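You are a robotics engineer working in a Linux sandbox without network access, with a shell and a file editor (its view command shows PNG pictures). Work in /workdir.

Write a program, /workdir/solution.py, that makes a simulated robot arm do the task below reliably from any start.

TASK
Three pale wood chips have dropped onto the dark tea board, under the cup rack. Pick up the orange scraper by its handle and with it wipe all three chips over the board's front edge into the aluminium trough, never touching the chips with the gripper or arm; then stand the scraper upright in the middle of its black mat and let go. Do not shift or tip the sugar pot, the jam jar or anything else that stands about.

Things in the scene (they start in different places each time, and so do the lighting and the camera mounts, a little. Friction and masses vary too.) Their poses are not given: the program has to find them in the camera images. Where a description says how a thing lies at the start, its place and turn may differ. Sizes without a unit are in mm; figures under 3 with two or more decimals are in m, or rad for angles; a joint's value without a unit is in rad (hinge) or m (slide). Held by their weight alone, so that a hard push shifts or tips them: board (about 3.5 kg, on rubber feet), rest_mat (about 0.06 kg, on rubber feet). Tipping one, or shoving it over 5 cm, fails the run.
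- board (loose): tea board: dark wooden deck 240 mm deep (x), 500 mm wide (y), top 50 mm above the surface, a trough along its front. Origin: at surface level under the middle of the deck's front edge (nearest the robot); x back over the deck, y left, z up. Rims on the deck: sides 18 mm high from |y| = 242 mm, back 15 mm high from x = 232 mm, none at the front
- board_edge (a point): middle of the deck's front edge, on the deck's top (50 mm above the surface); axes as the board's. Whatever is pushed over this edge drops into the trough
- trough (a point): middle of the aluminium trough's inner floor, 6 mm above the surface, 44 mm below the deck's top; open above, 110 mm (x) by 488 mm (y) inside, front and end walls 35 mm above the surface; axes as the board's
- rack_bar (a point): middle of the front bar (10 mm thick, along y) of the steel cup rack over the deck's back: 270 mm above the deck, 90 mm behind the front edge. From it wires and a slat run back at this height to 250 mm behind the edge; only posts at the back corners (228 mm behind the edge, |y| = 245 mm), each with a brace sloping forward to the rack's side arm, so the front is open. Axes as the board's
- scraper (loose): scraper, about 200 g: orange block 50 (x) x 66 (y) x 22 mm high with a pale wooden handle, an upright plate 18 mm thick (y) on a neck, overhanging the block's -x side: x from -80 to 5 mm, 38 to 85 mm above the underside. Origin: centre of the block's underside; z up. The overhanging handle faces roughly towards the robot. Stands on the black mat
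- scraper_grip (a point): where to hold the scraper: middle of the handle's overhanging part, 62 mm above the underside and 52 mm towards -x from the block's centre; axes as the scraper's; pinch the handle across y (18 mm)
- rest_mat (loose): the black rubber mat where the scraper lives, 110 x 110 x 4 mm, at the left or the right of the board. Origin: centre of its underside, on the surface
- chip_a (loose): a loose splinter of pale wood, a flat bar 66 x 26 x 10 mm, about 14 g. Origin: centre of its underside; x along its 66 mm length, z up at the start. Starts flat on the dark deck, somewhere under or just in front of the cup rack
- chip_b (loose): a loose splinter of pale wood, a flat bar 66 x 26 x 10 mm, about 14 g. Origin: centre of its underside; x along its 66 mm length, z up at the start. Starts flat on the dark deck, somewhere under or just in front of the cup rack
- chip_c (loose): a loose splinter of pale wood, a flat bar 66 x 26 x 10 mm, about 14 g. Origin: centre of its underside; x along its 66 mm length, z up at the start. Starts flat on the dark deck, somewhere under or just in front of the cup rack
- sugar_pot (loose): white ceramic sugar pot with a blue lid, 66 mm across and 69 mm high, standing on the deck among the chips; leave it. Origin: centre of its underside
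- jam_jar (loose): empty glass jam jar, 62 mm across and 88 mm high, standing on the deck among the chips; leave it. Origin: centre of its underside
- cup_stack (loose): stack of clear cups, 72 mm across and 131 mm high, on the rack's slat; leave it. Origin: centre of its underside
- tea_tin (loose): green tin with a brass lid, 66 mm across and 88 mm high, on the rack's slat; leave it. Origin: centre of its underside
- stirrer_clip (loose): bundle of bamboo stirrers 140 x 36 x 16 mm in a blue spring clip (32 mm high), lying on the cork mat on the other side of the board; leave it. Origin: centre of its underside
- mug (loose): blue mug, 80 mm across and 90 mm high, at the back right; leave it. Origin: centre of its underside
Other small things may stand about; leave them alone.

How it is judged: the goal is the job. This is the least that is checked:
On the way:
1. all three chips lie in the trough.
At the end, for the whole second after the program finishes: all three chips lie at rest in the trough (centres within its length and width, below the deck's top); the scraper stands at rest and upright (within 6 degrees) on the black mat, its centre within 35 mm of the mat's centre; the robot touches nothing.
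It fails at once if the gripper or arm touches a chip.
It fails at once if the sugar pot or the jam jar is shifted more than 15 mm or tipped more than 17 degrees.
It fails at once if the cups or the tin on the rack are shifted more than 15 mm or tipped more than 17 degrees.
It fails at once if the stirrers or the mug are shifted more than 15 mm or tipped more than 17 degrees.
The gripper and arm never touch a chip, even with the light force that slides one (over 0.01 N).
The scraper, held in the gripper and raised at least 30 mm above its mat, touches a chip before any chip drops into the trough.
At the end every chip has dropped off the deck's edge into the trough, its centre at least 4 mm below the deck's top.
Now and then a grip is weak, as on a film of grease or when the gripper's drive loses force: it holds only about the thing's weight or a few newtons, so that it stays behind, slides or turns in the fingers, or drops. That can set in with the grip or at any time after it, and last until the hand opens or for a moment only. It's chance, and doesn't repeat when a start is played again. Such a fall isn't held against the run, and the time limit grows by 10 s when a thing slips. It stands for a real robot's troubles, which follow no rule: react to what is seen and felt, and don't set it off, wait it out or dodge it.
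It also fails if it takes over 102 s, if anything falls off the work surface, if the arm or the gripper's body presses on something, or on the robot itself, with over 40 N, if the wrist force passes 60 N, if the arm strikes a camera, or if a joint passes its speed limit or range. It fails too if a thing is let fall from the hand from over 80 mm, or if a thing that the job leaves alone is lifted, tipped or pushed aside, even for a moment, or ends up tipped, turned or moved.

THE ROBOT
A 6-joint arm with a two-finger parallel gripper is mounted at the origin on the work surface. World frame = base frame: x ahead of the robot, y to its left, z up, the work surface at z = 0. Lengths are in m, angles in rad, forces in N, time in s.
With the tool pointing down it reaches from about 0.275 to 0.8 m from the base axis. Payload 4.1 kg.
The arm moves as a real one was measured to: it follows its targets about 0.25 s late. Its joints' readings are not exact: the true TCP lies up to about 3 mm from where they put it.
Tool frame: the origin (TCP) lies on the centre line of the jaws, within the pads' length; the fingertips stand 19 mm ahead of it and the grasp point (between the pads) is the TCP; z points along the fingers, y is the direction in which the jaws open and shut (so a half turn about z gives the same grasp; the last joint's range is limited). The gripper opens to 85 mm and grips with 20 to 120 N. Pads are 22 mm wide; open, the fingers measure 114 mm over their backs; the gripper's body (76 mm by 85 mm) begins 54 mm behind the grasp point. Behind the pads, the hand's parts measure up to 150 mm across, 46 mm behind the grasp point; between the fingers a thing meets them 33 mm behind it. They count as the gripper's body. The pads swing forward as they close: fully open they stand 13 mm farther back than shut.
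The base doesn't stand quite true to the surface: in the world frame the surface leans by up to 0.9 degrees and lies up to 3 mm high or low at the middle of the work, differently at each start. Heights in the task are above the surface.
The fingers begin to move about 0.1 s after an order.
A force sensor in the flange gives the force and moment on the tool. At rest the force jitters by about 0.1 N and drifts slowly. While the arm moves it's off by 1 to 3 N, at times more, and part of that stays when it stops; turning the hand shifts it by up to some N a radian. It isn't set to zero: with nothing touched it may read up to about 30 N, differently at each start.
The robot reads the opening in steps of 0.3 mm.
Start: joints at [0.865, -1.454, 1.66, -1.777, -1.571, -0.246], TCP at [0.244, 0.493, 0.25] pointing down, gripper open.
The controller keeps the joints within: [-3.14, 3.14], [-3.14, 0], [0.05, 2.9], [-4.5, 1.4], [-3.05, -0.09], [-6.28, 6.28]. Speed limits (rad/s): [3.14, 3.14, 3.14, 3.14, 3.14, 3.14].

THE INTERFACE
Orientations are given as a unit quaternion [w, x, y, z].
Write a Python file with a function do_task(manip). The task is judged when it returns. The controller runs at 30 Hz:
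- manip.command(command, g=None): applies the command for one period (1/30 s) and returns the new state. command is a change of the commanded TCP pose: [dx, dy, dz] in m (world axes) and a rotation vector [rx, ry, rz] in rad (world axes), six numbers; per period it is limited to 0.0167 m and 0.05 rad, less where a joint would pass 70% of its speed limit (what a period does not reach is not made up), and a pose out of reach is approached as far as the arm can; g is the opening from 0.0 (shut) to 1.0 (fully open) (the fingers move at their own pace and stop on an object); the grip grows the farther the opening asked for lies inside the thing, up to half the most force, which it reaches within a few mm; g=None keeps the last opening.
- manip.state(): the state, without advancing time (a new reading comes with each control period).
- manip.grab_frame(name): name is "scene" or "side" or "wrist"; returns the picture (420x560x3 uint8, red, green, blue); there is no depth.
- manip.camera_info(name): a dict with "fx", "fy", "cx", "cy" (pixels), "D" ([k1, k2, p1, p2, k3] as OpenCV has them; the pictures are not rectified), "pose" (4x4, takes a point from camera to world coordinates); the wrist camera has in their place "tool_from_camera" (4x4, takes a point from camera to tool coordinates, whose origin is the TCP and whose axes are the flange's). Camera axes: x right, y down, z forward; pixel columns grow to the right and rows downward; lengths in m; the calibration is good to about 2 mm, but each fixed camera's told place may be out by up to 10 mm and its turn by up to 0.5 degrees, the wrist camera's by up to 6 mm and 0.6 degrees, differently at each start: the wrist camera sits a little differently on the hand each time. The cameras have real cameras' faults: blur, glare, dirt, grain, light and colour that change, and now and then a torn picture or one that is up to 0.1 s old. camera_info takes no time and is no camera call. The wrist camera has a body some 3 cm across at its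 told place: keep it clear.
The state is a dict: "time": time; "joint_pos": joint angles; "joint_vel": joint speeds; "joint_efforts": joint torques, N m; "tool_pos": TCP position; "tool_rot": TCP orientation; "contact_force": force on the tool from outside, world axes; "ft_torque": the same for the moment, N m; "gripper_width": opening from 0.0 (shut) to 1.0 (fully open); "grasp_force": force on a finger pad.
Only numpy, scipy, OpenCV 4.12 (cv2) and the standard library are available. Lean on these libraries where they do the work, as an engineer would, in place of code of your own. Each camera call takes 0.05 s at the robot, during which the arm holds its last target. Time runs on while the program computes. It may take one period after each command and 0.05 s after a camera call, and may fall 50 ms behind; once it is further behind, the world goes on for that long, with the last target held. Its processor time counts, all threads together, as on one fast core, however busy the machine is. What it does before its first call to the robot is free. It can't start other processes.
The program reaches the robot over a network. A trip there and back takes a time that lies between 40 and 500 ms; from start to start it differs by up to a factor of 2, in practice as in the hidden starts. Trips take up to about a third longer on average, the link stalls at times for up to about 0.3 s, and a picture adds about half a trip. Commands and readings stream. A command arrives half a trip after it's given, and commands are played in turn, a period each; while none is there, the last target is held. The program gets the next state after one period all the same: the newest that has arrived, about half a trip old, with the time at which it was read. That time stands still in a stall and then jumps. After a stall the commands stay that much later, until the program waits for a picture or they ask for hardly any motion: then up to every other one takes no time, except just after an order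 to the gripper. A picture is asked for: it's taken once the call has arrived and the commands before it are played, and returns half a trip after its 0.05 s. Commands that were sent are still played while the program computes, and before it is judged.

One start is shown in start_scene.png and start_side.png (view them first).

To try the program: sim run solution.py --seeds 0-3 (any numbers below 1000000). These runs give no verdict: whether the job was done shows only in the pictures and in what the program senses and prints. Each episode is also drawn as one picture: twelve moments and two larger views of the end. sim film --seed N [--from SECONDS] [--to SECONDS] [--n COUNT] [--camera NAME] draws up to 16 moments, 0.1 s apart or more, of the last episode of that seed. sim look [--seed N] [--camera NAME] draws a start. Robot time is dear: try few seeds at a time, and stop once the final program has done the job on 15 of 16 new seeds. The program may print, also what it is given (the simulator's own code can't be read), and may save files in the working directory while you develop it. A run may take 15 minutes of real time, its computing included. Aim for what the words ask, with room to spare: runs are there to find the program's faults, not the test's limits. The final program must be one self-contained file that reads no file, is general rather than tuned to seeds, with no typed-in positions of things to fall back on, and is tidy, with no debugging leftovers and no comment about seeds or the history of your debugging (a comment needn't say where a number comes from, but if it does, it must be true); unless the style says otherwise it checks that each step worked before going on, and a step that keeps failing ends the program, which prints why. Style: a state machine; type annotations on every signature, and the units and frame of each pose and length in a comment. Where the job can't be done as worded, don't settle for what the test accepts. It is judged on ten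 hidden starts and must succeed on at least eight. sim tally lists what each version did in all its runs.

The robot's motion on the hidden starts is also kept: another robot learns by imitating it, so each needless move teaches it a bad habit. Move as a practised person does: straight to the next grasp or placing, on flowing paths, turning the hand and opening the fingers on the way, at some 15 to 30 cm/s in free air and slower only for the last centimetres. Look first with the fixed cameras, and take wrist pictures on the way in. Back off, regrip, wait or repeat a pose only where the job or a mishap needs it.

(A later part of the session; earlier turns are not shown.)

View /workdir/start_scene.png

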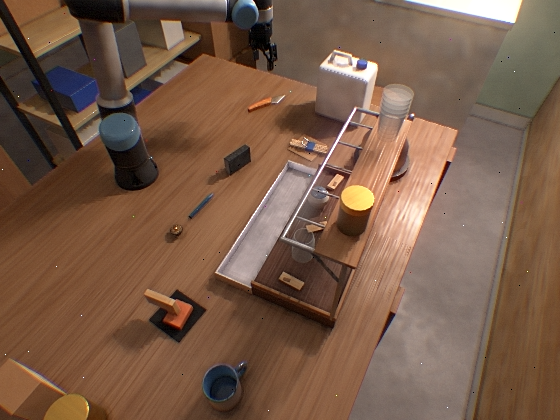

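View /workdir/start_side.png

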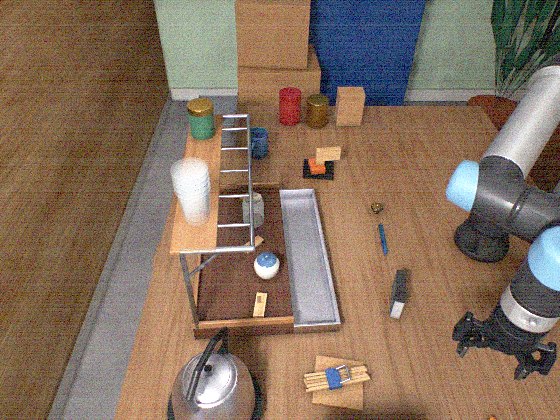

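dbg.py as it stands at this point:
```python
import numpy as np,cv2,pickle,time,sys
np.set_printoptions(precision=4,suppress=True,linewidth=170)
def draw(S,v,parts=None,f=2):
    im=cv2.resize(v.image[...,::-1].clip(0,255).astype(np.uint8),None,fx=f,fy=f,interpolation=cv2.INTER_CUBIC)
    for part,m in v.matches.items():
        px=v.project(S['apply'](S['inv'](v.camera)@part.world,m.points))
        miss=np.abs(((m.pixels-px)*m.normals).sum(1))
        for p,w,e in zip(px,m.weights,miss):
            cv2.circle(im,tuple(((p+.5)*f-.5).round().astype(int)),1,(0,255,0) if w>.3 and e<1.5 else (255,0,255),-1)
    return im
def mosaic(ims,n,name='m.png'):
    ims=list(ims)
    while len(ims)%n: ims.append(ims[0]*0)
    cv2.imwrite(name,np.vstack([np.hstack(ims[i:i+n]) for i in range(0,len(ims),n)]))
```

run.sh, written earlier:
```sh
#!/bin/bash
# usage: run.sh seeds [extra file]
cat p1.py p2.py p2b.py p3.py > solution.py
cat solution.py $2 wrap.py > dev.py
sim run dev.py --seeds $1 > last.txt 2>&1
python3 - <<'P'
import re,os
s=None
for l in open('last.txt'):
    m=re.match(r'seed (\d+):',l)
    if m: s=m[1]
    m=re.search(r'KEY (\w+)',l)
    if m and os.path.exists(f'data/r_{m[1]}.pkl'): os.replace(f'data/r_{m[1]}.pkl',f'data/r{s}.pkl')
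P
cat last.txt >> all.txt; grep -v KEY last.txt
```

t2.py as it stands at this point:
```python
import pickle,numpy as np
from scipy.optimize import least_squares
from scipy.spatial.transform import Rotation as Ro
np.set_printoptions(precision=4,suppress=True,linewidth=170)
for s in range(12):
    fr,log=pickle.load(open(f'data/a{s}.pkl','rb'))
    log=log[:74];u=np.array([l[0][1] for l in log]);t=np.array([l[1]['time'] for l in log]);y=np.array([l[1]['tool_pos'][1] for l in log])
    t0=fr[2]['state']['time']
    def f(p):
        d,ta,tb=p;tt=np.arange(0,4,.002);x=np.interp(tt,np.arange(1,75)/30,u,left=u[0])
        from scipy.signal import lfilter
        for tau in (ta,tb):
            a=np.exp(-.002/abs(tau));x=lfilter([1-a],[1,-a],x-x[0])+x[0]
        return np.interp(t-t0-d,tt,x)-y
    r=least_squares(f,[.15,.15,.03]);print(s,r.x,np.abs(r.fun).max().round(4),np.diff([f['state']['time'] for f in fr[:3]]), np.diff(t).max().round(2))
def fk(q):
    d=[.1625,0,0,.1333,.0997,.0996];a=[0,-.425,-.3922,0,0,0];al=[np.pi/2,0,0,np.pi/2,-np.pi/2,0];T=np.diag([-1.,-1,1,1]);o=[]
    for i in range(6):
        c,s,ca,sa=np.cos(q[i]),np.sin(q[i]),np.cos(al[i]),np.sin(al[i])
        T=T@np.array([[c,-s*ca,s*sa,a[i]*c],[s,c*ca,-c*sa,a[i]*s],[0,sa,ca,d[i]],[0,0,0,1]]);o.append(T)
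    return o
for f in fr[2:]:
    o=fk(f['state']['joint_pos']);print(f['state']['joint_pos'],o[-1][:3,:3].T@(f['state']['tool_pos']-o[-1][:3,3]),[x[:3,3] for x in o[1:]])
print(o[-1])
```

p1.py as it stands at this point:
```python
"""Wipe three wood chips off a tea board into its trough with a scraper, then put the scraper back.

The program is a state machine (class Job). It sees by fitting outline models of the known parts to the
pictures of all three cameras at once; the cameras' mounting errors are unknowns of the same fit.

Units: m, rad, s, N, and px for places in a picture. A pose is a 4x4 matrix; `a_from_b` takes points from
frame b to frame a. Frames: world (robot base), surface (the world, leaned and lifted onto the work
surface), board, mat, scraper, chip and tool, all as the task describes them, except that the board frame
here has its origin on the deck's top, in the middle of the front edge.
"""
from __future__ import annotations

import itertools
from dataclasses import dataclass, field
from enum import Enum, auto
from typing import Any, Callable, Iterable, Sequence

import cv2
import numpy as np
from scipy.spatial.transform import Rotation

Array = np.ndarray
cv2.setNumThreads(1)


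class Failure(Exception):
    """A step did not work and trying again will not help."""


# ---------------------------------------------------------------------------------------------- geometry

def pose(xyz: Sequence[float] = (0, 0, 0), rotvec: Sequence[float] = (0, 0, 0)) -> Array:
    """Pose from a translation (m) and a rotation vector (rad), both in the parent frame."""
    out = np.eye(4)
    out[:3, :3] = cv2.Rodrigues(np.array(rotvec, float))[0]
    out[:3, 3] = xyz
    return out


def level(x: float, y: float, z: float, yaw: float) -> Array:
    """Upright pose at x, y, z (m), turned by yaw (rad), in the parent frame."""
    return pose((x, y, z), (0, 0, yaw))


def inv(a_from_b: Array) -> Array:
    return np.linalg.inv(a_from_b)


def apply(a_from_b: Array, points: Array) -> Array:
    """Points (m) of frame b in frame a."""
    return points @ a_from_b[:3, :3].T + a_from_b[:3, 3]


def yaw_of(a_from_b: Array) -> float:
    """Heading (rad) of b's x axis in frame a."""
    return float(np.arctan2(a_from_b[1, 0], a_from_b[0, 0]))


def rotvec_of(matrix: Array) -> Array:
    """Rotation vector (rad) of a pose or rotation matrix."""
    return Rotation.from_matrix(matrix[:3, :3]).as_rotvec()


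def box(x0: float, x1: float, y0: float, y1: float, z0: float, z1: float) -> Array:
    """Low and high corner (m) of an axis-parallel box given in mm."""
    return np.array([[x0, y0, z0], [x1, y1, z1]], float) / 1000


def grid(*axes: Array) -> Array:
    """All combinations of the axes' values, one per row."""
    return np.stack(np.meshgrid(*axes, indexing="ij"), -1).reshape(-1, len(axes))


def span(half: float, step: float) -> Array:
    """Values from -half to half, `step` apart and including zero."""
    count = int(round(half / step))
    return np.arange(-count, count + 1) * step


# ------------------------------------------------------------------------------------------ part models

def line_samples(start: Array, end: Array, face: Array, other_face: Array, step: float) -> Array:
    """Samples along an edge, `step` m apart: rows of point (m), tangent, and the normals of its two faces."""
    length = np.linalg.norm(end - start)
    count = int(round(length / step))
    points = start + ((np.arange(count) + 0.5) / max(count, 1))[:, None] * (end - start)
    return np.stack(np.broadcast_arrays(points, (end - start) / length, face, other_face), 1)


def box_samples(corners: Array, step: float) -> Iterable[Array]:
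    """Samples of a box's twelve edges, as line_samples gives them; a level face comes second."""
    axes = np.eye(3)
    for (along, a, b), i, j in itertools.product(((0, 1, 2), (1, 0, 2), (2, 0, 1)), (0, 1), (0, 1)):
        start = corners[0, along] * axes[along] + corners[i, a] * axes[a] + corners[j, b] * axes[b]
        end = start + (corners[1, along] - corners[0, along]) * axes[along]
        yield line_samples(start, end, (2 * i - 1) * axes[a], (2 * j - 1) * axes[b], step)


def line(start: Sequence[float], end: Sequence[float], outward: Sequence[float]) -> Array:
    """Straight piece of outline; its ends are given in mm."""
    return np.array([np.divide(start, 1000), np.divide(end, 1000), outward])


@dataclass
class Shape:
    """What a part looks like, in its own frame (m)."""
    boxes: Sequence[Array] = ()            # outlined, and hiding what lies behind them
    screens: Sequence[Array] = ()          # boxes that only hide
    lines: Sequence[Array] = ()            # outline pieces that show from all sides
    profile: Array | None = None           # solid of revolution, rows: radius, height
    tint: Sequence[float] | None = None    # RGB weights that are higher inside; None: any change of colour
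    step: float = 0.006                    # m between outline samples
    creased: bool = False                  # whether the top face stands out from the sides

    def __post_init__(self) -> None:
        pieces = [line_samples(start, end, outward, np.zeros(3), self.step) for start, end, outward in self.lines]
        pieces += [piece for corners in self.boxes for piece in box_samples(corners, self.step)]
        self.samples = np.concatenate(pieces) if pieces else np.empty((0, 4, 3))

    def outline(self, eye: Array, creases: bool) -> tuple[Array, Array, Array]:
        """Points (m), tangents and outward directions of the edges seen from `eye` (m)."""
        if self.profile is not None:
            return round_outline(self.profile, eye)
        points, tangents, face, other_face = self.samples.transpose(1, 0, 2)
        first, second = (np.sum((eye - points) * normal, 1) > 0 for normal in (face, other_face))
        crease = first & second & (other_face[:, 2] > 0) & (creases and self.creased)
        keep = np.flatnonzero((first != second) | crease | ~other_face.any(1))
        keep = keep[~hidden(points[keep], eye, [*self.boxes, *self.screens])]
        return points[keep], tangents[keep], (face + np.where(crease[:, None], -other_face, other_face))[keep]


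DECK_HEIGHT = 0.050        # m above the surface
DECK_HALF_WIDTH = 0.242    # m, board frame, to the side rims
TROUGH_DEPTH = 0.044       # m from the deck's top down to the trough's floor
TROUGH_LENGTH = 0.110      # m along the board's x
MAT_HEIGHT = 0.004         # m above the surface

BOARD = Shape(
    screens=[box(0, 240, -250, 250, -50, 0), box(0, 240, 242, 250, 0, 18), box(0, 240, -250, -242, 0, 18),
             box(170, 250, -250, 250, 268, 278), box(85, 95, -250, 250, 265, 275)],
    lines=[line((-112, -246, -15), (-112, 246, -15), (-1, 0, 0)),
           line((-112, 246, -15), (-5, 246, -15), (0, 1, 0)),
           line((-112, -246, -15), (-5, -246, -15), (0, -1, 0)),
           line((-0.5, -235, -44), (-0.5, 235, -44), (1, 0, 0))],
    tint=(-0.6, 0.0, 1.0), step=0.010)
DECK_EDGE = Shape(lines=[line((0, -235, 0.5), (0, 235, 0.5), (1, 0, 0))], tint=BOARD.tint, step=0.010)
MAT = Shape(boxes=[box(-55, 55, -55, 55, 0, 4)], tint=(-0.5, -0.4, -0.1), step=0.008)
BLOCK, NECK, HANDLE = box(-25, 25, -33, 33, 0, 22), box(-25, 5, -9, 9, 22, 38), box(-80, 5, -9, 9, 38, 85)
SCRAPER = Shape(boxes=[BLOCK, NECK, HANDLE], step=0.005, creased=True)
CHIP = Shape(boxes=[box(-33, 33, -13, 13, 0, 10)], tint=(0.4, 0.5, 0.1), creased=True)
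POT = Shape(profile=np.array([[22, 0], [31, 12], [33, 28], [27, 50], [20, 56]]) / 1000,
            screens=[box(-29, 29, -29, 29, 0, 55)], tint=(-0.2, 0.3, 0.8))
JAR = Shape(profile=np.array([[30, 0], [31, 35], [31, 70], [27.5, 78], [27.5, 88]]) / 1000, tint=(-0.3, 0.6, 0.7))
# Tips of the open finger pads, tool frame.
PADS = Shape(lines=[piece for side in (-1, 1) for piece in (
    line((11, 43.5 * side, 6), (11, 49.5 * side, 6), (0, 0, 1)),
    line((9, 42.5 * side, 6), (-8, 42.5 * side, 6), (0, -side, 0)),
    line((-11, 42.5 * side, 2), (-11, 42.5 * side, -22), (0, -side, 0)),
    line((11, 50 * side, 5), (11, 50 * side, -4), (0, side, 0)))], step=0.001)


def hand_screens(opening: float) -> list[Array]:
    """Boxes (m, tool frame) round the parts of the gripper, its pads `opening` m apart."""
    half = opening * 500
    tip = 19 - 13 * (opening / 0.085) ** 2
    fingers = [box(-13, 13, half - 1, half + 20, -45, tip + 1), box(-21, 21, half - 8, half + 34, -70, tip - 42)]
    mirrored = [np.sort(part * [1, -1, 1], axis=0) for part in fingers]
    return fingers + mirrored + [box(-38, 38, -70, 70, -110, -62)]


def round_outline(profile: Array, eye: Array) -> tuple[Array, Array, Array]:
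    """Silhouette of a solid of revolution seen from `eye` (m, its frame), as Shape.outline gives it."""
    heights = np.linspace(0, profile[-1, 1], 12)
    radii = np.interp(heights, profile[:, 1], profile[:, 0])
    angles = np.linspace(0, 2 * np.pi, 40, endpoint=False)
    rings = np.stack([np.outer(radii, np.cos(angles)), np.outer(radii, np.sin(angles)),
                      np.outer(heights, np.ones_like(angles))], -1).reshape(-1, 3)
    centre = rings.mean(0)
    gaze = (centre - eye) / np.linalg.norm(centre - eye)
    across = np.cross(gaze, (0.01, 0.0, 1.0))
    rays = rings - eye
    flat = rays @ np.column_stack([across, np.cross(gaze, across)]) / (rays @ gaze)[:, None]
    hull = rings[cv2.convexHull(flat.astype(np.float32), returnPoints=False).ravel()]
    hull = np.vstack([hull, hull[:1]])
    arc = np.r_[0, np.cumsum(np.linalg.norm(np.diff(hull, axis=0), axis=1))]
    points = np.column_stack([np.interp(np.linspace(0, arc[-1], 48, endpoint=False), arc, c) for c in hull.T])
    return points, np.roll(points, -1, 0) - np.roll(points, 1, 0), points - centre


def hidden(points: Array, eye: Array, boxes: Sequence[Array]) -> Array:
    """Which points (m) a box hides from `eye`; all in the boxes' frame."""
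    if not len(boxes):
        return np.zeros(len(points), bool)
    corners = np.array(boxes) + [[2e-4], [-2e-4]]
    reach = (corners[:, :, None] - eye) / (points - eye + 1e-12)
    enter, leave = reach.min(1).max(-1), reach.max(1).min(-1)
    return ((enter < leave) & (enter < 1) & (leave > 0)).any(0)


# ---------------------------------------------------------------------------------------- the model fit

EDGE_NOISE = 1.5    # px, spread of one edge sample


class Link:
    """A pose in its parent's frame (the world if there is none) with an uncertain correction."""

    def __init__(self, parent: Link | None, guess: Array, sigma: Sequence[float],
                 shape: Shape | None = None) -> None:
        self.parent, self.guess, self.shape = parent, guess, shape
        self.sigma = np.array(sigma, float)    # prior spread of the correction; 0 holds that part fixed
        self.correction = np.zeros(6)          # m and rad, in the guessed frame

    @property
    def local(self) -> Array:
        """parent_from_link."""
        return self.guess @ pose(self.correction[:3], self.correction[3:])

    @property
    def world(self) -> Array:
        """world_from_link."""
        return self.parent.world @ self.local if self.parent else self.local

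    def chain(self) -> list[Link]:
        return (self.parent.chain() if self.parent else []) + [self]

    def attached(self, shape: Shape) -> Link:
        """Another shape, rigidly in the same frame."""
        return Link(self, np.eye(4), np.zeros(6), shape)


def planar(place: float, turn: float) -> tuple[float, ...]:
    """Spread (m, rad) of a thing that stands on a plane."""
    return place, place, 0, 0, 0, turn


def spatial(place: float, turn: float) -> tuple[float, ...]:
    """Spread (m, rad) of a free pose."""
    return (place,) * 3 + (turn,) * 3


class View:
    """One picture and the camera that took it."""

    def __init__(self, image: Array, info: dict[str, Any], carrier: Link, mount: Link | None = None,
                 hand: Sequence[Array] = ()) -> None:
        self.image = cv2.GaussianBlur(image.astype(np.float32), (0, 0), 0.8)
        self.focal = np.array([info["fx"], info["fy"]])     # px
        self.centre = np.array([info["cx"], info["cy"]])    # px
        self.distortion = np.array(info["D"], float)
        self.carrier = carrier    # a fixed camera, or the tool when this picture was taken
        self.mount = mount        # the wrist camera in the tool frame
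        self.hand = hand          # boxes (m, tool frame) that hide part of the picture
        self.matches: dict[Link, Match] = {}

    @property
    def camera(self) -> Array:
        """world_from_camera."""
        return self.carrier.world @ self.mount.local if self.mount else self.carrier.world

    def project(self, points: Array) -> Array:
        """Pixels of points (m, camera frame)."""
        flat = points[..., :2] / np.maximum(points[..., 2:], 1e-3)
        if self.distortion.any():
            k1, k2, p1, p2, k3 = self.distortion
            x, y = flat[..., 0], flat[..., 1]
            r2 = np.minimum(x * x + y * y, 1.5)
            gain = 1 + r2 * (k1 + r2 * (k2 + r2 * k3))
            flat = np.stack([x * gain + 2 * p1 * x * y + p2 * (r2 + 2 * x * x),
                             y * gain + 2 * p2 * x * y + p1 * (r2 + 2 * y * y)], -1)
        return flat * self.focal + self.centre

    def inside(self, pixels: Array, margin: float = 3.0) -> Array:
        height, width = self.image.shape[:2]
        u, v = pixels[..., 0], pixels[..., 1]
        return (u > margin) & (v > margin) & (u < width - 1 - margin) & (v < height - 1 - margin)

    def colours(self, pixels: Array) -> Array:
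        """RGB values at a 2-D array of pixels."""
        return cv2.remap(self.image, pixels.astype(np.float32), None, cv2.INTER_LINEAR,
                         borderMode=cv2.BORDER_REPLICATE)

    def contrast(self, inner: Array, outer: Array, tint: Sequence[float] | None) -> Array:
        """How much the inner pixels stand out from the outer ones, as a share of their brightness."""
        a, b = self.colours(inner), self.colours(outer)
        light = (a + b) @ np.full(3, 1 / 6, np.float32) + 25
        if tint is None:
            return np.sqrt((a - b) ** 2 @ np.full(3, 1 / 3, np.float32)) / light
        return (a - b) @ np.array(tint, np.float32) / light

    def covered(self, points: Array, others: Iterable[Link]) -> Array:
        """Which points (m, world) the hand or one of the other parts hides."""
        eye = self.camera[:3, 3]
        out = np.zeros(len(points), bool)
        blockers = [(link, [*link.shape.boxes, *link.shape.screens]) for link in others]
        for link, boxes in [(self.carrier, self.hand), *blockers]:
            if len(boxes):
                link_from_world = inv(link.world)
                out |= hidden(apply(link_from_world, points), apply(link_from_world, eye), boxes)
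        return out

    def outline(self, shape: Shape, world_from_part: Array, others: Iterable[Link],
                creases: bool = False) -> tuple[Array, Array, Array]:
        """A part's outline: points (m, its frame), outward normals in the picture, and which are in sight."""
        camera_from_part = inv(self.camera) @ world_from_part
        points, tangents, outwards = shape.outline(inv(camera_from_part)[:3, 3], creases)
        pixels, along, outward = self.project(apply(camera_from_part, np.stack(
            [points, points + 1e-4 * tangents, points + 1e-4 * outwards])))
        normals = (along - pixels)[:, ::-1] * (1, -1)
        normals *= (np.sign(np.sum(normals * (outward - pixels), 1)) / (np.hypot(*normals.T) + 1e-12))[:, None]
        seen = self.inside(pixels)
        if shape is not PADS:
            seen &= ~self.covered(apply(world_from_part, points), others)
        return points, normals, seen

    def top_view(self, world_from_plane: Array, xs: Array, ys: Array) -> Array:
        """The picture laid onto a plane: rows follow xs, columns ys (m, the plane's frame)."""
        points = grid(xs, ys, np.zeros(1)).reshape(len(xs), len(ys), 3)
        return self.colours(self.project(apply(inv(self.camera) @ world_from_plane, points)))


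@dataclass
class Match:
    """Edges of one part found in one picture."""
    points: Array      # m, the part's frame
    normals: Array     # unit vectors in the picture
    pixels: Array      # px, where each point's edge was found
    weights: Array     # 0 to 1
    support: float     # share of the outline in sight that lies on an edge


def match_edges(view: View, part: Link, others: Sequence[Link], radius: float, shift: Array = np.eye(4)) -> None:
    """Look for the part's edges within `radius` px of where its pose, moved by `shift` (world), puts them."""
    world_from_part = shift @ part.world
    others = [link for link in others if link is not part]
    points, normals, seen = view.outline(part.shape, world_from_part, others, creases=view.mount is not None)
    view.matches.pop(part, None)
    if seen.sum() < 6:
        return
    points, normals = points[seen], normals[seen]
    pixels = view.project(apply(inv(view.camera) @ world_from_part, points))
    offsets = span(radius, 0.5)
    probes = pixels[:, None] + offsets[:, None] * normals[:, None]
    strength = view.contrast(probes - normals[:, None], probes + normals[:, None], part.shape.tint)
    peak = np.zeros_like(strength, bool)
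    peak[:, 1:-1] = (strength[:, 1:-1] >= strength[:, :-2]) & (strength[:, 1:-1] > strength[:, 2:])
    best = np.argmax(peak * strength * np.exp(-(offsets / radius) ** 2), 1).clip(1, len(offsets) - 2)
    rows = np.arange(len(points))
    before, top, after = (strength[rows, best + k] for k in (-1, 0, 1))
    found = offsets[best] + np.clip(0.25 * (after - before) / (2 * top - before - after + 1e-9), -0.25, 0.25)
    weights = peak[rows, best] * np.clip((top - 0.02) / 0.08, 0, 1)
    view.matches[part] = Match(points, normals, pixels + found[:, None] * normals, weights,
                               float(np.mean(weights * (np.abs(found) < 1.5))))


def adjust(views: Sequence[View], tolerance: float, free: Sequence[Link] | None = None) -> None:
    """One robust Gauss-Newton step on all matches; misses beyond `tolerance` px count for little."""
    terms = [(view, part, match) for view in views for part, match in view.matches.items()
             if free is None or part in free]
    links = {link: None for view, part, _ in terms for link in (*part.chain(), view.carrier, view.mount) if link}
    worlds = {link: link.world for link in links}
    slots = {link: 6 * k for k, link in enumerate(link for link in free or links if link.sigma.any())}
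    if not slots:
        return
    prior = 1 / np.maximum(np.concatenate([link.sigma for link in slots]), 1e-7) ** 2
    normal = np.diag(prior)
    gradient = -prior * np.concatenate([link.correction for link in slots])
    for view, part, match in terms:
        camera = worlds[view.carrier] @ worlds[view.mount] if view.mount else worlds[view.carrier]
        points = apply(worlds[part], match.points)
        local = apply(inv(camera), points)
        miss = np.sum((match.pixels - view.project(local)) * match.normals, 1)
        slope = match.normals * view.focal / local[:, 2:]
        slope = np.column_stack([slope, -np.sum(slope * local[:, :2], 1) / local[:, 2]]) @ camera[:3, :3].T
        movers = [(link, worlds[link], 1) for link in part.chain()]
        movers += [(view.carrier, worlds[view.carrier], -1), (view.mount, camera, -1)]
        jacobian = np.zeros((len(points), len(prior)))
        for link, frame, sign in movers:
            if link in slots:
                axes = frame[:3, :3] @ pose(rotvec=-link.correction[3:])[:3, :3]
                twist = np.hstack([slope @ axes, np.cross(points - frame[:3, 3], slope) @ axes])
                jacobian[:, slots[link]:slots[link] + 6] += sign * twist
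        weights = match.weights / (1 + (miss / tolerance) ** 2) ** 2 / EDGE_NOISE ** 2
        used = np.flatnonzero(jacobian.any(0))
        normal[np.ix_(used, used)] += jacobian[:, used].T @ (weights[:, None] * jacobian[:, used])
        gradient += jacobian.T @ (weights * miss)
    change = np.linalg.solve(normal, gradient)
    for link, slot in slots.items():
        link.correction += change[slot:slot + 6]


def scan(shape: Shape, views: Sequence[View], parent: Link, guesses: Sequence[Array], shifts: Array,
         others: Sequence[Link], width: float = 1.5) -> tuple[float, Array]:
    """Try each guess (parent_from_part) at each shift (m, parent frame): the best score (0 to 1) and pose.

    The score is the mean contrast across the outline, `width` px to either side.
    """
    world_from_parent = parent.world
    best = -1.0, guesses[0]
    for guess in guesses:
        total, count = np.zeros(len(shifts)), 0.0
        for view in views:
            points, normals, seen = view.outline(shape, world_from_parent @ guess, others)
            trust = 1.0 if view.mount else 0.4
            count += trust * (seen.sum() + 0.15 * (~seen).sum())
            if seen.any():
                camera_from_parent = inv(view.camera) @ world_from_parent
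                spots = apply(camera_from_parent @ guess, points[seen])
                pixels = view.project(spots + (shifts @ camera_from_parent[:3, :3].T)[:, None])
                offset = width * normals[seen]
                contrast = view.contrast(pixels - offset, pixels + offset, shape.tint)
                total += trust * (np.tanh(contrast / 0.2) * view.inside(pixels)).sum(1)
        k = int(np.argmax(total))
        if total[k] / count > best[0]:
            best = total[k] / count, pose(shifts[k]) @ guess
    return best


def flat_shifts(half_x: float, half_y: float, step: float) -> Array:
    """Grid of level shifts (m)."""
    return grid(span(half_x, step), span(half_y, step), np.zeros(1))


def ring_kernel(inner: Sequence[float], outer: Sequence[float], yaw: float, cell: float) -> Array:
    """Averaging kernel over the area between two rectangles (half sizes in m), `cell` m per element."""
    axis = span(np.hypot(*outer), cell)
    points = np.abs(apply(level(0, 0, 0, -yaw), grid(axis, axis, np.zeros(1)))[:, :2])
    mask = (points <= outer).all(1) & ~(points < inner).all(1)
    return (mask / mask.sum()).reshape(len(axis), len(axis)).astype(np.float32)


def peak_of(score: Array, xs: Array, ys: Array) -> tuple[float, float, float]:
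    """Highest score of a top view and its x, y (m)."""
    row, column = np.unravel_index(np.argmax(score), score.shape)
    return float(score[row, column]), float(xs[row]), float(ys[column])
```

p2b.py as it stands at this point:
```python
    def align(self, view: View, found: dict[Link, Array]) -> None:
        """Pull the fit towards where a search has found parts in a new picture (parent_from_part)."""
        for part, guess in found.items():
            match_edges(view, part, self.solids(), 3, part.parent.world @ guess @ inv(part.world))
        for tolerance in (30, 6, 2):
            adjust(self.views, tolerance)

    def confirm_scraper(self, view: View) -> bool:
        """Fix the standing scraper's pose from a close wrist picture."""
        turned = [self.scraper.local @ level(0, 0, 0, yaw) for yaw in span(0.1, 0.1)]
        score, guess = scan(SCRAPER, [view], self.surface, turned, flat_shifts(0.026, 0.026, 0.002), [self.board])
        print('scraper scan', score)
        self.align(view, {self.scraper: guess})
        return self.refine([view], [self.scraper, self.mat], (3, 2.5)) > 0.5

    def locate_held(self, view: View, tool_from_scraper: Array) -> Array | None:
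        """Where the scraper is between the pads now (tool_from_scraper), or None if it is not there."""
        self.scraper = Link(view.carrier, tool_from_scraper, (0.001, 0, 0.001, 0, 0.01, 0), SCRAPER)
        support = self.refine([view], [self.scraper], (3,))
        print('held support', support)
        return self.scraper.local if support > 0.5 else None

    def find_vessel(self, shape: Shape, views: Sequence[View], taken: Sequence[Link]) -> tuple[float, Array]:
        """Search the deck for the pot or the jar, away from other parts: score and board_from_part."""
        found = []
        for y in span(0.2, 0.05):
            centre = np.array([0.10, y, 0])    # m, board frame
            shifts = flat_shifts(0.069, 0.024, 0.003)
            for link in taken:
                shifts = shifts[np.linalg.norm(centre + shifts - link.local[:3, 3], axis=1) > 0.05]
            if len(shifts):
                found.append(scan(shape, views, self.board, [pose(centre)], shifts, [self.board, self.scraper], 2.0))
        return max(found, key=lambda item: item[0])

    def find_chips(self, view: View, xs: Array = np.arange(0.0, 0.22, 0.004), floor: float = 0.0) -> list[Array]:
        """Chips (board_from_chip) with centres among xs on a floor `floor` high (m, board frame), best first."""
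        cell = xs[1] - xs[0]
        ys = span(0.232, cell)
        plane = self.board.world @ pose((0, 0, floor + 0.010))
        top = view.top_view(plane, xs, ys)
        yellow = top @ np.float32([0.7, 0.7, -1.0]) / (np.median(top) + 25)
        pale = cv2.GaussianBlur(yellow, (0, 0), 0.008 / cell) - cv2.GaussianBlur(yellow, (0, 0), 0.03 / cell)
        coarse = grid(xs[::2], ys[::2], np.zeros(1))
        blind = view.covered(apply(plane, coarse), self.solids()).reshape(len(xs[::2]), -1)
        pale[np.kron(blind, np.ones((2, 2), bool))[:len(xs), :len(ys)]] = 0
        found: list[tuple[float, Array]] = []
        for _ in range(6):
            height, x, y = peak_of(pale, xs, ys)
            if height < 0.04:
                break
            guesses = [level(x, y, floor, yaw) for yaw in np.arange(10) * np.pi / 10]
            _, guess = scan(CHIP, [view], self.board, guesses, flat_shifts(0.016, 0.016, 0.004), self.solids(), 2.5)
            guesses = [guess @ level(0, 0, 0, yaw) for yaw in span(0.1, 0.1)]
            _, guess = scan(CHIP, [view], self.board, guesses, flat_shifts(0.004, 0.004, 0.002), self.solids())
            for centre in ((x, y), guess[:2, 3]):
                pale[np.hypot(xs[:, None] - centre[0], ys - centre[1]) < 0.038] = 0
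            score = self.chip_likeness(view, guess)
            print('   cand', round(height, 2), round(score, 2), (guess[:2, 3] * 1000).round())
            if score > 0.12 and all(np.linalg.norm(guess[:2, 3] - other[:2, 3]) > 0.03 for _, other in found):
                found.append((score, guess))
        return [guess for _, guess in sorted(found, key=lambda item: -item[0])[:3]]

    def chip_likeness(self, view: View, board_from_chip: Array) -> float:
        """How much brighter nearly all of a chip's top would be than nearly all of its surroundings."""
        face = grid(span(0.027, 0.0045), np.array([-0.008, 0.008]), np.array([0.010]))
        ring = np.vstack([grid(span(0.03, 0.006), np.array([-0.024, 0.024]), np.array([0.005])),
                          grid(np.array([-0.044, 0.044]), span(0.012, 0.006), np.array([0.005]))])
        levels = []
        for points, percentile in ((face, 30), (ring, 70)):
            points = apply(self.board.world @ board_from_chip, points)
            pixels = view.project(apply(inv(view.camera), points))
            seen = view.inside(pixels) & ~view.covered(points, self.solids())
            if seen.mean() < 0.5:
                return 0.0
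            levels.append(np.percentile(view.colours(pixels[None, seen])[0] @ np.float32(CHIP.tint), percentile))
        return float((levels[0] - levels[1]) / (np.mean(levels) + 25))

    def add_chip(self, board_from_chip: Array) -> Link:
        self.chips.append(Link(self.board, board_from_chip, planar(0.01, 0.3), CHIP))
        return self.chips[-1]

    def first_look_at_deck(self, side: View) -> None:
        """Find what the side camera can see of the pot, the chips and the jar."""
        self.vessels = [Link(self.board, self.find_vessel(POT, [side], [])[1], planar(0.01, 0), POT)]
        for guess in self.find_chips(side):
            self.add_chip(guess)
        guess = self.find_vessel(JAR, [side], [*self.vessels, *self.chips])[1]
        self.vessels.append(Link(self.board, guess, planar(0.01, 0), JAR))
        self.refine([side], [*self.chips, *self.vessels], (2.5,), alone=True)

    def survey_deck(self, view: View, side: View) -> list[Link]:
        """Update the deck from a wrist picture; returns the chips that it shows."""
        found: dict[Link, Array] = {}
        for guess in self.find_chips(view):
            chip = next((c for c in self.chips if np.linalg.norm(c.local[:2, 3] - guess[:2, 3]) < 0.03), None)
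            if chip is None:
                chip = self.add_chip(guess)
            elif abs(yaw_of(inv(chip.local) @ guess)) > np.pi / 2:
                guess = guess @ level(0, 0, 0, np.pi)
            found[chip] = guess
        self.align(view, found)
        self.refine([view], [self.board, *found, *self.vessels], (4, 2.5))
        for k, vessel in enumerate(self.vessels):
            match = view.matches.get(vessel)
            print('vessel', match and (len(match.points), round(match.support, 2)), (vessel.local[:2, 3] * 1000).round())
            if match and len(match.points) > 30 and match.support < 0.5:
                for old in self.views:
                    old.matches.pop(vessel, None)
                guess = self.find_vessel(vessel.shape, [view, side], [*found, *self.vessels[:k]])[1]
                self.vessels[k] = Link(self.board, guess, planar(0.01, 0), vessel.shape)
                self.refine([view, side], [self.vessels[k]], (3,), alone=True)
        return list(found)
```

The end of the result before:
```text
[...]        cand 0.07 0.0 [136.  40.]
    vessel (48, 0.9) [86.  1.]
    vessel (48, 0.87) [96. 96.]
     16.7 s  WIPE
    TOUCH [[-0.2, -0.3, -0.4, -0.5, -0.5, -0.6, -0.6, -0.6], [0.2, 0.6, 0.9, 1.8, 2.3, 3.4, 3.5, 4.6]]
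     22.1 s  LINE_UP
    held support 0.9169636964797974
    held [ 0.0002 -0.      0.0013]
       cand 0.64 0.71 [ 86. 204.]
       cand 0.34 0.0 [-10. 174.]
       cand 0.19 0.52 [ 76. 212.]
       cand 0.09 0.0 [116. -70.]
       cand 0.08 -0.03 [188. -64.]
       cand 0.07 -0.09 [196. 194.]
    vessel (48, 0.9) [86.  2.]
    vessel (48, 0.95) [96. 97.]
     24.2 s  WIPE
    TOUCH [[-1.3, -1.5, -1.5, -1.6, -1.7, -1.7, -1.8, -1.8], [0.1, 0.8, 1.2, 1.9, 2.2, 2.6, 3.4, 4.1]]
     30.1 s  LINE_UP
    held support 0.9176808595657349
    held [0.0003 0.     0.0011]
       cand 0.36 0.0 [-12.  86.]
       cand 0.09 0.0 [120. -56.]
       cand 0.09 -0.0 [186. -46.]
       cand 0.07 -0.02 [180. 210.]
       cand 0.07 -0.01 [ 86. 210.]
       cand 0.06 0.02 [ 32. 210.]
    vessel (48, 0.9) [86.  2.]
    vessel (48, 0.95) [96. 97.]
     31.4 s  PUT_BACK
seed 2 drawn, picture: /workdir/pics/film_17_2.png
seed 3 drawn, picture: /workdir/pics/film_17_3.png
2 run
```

```bash
cd /workdir; cat > t3.py <<'E'
exec(open('p1.py').read()+open('p2.py').read()+open('p2b.py').read())
from dbg import *
import builtins,multiprocessing as mp
P=print
def print(*a,**k):pass
def tp(s):
    T=np.eye(4);q=s['tool_rot'];T[:3,:3]=Rotation.from_quat([*q[1:],q[0]]).as_matrix();T[:3,3]=s['tool_pos'];return T
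def one(a):
    global BOARD
    s,(hw,fx,fl)=a
    BOARD=Shape(screens=BOARD.screens,lines=[line((fx,-hw,-15),(fx,hw,-15),(-1,0,0)),line((fx,hw,-15),(-5,hw,-15),(0,1,0)),line((fx,-hw,-15),(-5,-hw,-15),(0,-1,0)),line((fl,-235,-44),(fl,235,-44),(1,0,0))],tint=BOARD.tint,step=.01)
    fr,_=pickle.load(open(f'data/a{s}.pkl','rb'))
    sc=Scene(fr[2]['info'])
    V=[View(f['img'],f['info'],Link(None,f['info']['pose'],spatial(.006,.005))) for f in fr[:2]]
    W=[View(f['img'],f['info'],Link(None,tp(f['state']),spatial(.001,.002)),sc.mount,hand_screens(.085)) for f in fr[2:]]
    sc.views=V+W
    sc.calibrate_wrist(W[0]);sc.find_board(V);sc.find_mat(V);sc.first_look_at_deck(V[1])
    y0=np.mean([l.local[1,3] for l in sc.chips+sc.vessels])
    for w in W[1:]: sc.survey_deck(w,V[1])
    y1=np.mean([l.local[1,3] for l in sc.chips+sc.vessels])
    res=[]
    for v in V+W[1:]:
        m=v.matches[sc.board];px=v.project(apply(inv(v.camera)@sc.board.world,m.points));e=((m.pixels-px)*m.normals).sum(1)
        for sel in (m.points[:,0]<fx/1000+1e-4,m.points[:,1]>hw/1000-1e-4,m.points[:,1]<-hw/1000+1e-4,m.points[:,2]<-.04):
            sel=sel&(m.weights>.3);res.append(np.median(e[sel]) if sel.sum()>3 else np.nan)
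    return np.r_[np.r_[y0,y1,sc.surface.correction[2:5],sc.mount.correction,V[0].carrier.correction,V[1].carrier.correction]*1000,res,len(sc.chips)]
np.set_printoptions(precision=1,linewidth=200)
import warnings;warnings.simplefilter('ignore')
with mp.Pool(4) as p:
  for cfg in [(246,-112,-.5),(248,-114,-.5),(250,-116,-.5),(250,-114,-.5),(250,-116,-3)]:
    r=np.array(p.map(one,[(s,cfg) for s in range(12)]));m=np.nanmean(r,0);sd=np.nanstd(r,0)
    P(cfg,r[:,-1]);P('  y',m[:2],'surf',m[2:5],sd[2:5],'mount',m[5:11],'scene',m[11:17],'side',m[17:23]);P('  res',m[23:-1].reshape(4,4).tolist().__repr__() and m[23:-1],sd[23:-1])
E
export OMP_NUM_THREADS=1 OPENBLAS_NUM_THREADS=1; python3 t3.py
```

```text
(246, -112, -0.5) [3. 4. 3. 3. 3. 4. 3. 4. 3. 4. 3. 3.]
  y [9.5 0.3] surf [0.2 5.6 7.1] [1.4 5.8 6.7] mount [-0.4 -1.9  2.   0.4  2.1 -4.5] scene [ 2.2 -1.1  6.8 -3.4  1.7 -0.2] side [-0.8 -3.5  9.9 -1.3  0.6  3.5]
  res [ 0.4  0.7  0.7  nan  0.6  0.8  0.6  0.5  1.   0.2 -0.1 -0.   0.9 -0.2  0.2  0.2] [0.2 0.5 0.3 nan 0.1 0.4 0.2 0.3 0.4 0.1 0.4 0.6 0.3 0.2 0.2 0.3]
(248, -114, -0.5) [3. 3. 3. 3. 3. 4. 3. 3. 4. 4. 3. 3.]
  y [ 3.4 -0.5] surf [-0.5  5.1  3.5] [1.5 5.7 5.8] mount [-0.4 -1.9  2.   0.4  2.2 -4.7] scene [ 1.5 -0.1  3.7 -3.3  1.3 -0. ] side [-1.3 -3.4  5.9 -1.   1.   3. ]
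  res [ 0.2  0.3  0.4  nan  0.3  0.6  0.3  0.4  0.3  0.  -0.4  0.   0.5 -0.3  0.6  0.1] [0.1 0.3 0.2 nan 0.1 0.2 0.2 0.2 0.1 0.1 0.4 0.1 0.4 0.3 0.9 0.1]
(250, -116, -0.5) [3. 4. 3. 3. 3. 4. 3. 3. 4. 3. 3. 3.]
  y [5.8 2. ] surf [-0.8  4.3  0.8] [1.4 5.9 4.6] mount [-0.4 -1.7  1.9  1.5  1.9 -5.3] scene [ 0.6  1.2 -0.8 -3.   1.   0.4] side [-2.4 -3.1  1.  -0.3  1.8  2. ]
  res [ 0.1  0.1  0.1  nan  0.   0.5  0.   0.2 -0.3 -0.   0.  -0.1 -0.7 -0.4  0.4 -0.1] [0.1 0.2 0.1 nan 0.1 0.3 0.1 0.2 0.  0.1 0.2 0.2 0.3 0.2 0.3 0.1]
(250, -114, -0.5) [3. 3. 3. 3. 3. 4. 3. 3. 4. 4. 3. 3.]
  y [3.9 0.9] surf [-0.6  5.2  2.4] [1.4 6.1 6.2] mount [-0.4 -1.9  2.   0.6  1.9 -4.6] scene [ 0.5  1.5 -0.  -3.   1.5 -0.5] side [-1.7 -2.   4.5  0.3  1.2  2.2]
  res [ 0.3 -0.   0.   nan  0.3  0.4 -0.1  0.4  0.3 -0.1 -0.  -0.2  0.5 -0.4  0.2  0.1] [0.1 0.3 0.1 nan 0.1 0.2 0.2 0.2 0.1 0.1 0.1 0.6 0.5 0.2 0.2 0.1]
(250, -116, -3) [4. 4. 3. 3. 3. 4. 3. 3. 4. 4. 3. 3.]
  y [ 0.5 -2.3] surf [-0.9  5.4 -0.3] [1.5 6.1 5.9] mount [-0.4 -1.9  1.9  0.5  1.9 -4.4] scene [ 1.4  1.9 -1.  -3.1  1.2 -0.5] side [-2.  -2.   5.   0.3  1.1  2.2]
  res [ 0.2 -0.   0.1  nan  0.2  0.3 -0.1  0.5  0.5 -0.   0.1  0.1  0.7 -0.3  0.1  0.1] [0.1 0.3 0.1 nan 0.2 0.3 0.2 0.2 0.2 0.1 0.1 0.2 0.5 0.2 0.2 0.1]
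```

```bash
cd /workdir; python3 - <<'E'
s=open('p1.py').read()
s=s.replace("-112, -246","-115.5, -250").replace("-112, 246","-115.5, 250").replace("(-5, 246","(-5, 250").replace("(-5, -246","(-5, -250")
open('p1.py','w').write(s)
s=open('p2b.py').read()
s=s.replace("other[:2, 3]) > 0.03 for","other[:2, 3]) > 0.045 for").replace("score > 0.12 and","score > 0.16 and")
open('p2b.py','w').write(s)
E
./run.sh 4-9 touch.py | grep -v "cand\|vessel\|held" 
```

```text
seed 4: ran (39.88 s, 2.48 s of it while the program computed)
  peaks (forces smoothed over 0.04 s; joint_speed as a share of its limit): {'wrist_N': 9.5, 'joint_speed': 0.32}
  printed:
      0.0 s  SURVEY
    True True True
      0.6 s  REACH
    scraper scan 0.9211669516774406
    support True
      6.4 s  GRASP
    opening 0.017199063231850116
      8.2 s  LIFT
      9.2 s  LINE_UP
     11.0 s  WIPE
    TOUCH [[-1.7, -1.9, -2.1, -2.2, -2.2, -2.3, -2.3, -2.3], [-0.4, -0.3, -0.4, 0.9, 1.8, 2.6, 2.8, 4.1]]
     17.0 s  LINE_UP
     18.4 s  WIPE
    TOUCH [[-2.4, -2.5, -2.6, -2.7, -2.7, -2.8, -2.8, -2.8], [-0.1, -0.2, 1.5, 1.5, 2.2, 2.9, 3.9, 4.6]]
     24.3 s  LINE_UP
     25.7 s  WIPE
    TOUCH [[-2.8, -2.9, -3.0, -3.1, -3.1, -3.1, -3.2, -3.3], [0.3, 1.4, 1.7, 2.3, 2.8, 3.6, 3.8, 4.5]]
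     31.8 s  LINE_UP
     33.1 s  PUT_BACK
seed 5: ran (38.27 s, 2.1 s of it while the program computed)
  peaks (forces smoothed over 0.04 s; joint_speed as a share of its limit): {'wrist_N': 55.36, 'joint_speed': 0.27}
  printed:
      0.0 s  SURVEY
    True True True
      0.7 s  REACH
    scraper scan 0.7689136777605329
    support True
      4.0 s  GRASP
    opening 0.017199063231850116
      5.8 s  LIFT
      6.8 s  LINE_UP
      8.8 s  WIPE
    TOUCH [[0.1, -0.2, -0.3, -0.3, -0.4, -0.4, -0.5, -0.5], [0.3, -0.1, 1.1, 1.8, 2.5, 3.1, 3.5, 4.1]]
     14.4 s  LINE_UP
     15.7 s  WIPE
    TOUCH [[0.2, -0.0, -0.2, -0.3, -0.3, -0.4, -0.5, -0.5], [0.4, 0.4, 0.3, 1.7, 2.5, 3.0, 3.7, 4.4]]
     20.8 s  LINE_UP
     22.4 s  WIPE
    TOUCH [[0.5, 0.3, 0.2, 0.2, 0.1, 0.1, 0.0, -0.0], [0.4, 0.5, 1.2, 1.9, 2.3, 2.6, 3.1, 4.1]]
     27.0 s  LINE_UP
     28.1 s  WIPE
    TOUCH [[8.0, 8.0, 8.0, 7.9, 7.9, 7.8, 7.8, 7.8], [0.3, 0.4, 1.3, 1.5, 2.8, 2.4, 1.9, 4.6]]
     34.4 s  LINE_UP
    Stopped: slipped
seed 6: ran (40.71 s, 1.9 s of it while the program computed)
  peaks (forces smoothed over 0.04 s; joint_speed as a share of its limit): {'wrist_N': 12.54, 'joint_speed': 0.3}
  printed:
      0.0 s  SURVEY
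    True True True
      0.8 s  REACH
    scraper scan 0.8172880581447056
    support True
      4.5 s  GRASP
    opening 0.017199063231850116
      6.5 s  LIFT
      7.6 s  LINE_UP
      9.5 s  WIPE
    TOUCH [[-1.3, -1.3, -1.4, -1.4, -1.5, -1.5, -1.6, -1.6], [-0.0, 0.9, 1.3, 1.8, 2.3, 2.7, 3.6, 5.0]]
     15.1 s  LINE_UP
     17.6 s  WIPE
    TOUCH [[-2.8, -3.0, -3.0, -3.1, -3.1, -3.2, -3.2, -3.3], [-0.2, 0.5, 0.9, 1.5, 2.3, 2.8, 3.6, 4.3]]
     23.8 s  LINE_UP
     25.4 s  WIPE
    TOUCH [[-3.3, -3.4, -3.4, -3.5, -3.5, -3.5, -3.6, -3.6], [0.3, 1.1, 1.6, 2.5, 2.8, 3.3, 3.6, 4.4]]
     31.5 s  LINE_UP
     33.0 s  PUT_BACK
seed 7: ran (44.73 s, 2.28 s of it while the program computed)
  peaks (forces smoothed over 0.04 s; joint_speed as a share of its limit): {'wrist_N': 7.86, 'joint_speed': 0.33}
  printed:
      0.0 s  SURVEY
    True True True
      0.6 s  REACH
    scraper scan 0.8335725227288441
    support True
      6.0 s  GRASP
    opening 0.017199063231850116
      7.8 s  LIFT
      8.8 s  LINE_UP
     10.6 s  WIPE
    TOUCH [[-0.1, -0.2, -0.3, -0.5, -0.5, -0.5, -0.5, -0.6], [-0.2, -0.1, -0.8, 1.2, 1.7, 2.6, 3.3, 4.2]]
     16.1 s  LINE_UP
     17.4 s  WIPE
    TOUCH [[-0.6, -0.8, -0.8, -0.9, -0.9, -1.0, -1.0, -1.1], [-0.1, 1.4, 1.9, 2.5, 3.2, 3.6, 4.0, 4.8]]
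     23.1 s  LINE_UP
     24.8 s  WIPE
    TOUCH [[-1.1, -1.2, -1.3, -1.3, -1.4, -1.4, -1.5, -1.5], [0.9, 1.3, 2.1, 2.8, 3.2, 3.6, 3.9, 4.6]]
     30.1 s  LINE_UP
     31.3 s  WIPE
    TOUCH [[-1.0, -1.1, -1.1, -1.2, -1.3, -1.3, -1.4, -1.4], [0.8, 1.1, 1.6, 2.2, 2.7, 3.3, 3.9, 4.5]]
     36.3 s  LINE_UP
     37.6 s  PUT_BACK
seed 8: ran (37.24 s, 1.97 s of it while the program computed)
  peaks (forces smoothed over 0.04 s; joint_speed as a share of its limit): {'wrist_N': 9.02, 'joint_speed': 0.34}
  printed:
      0.0 s  SURVEY
    True True True
      0.6 s  REACH
    scraper scan 0.851412747813537
    support True
      4.3 s  GRASP
    opening 0.017199063231850116
      6.0 s  LIFT
      7.0 s  LINE_UP
      9.0 s  WIPE
    TOUCH [[-0.4, -0.6, -0.8, -0.9, -1.0, -1.0, -1.0, -1.1], [0.8, 0.2, 0.5, 0.8, 2.2, 2.9, 3.5, 4.5]]
     14.4 s  LINE_UP
     15.8 s  WIPE
    TOUCH [[-0.8, -1.0, -1.0, -1.1, -1.2, -1.3, -1.3, -1.4], [0.1, 0.4, 1.0, 2.0, 2.7, 3.3, 3.9, 4.3]]
     21.5 s  LINE_UP
     23.4 s  WIPE
    TOUCH [[-0.8, -0.9, -1.0, -1.1, -1.2, -1.2, -1.3, -1.4], [0.4, 0.3, 0.6, 2.1, 2.0, 2.4, 3.9, 4.5]]
     29.0 s  LINE_UP
     30.4 s  PUT_BACK
seed 9: ran (8.37 s, 1.52 s of it while the program computed)
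  peaks (forces smoothed over 0.04 s; joint_speed as a share of its limit): {'wrist_N': 2.14, 'joint_speed': 0.26}
  printed:
      0.0 s  SURVEY
    True True True
      0.5 s  REACH
    scraper scan 0.7525980813162667
    support True
      4.3 s  GRASP
    opening 0.017199063231850116
      6.1 s  LIFT
    Stopped: slipped
seed 4 drawn, picture: /workdir/pics/film_23_4.png
seed 5 drawn, picture: /workdir/pics/film_23_5.png
seed 6 drawn, picture: /workdir/pics/film_23_6.png
seed 7 drawn, picture: /workdir/pics/film_23_7.png
seed 8 drawn, picture: /workdir/pics/film_23_8.png
seed 9 drawn, picture: /workdir/pics/film_23_9.png
6 run
```

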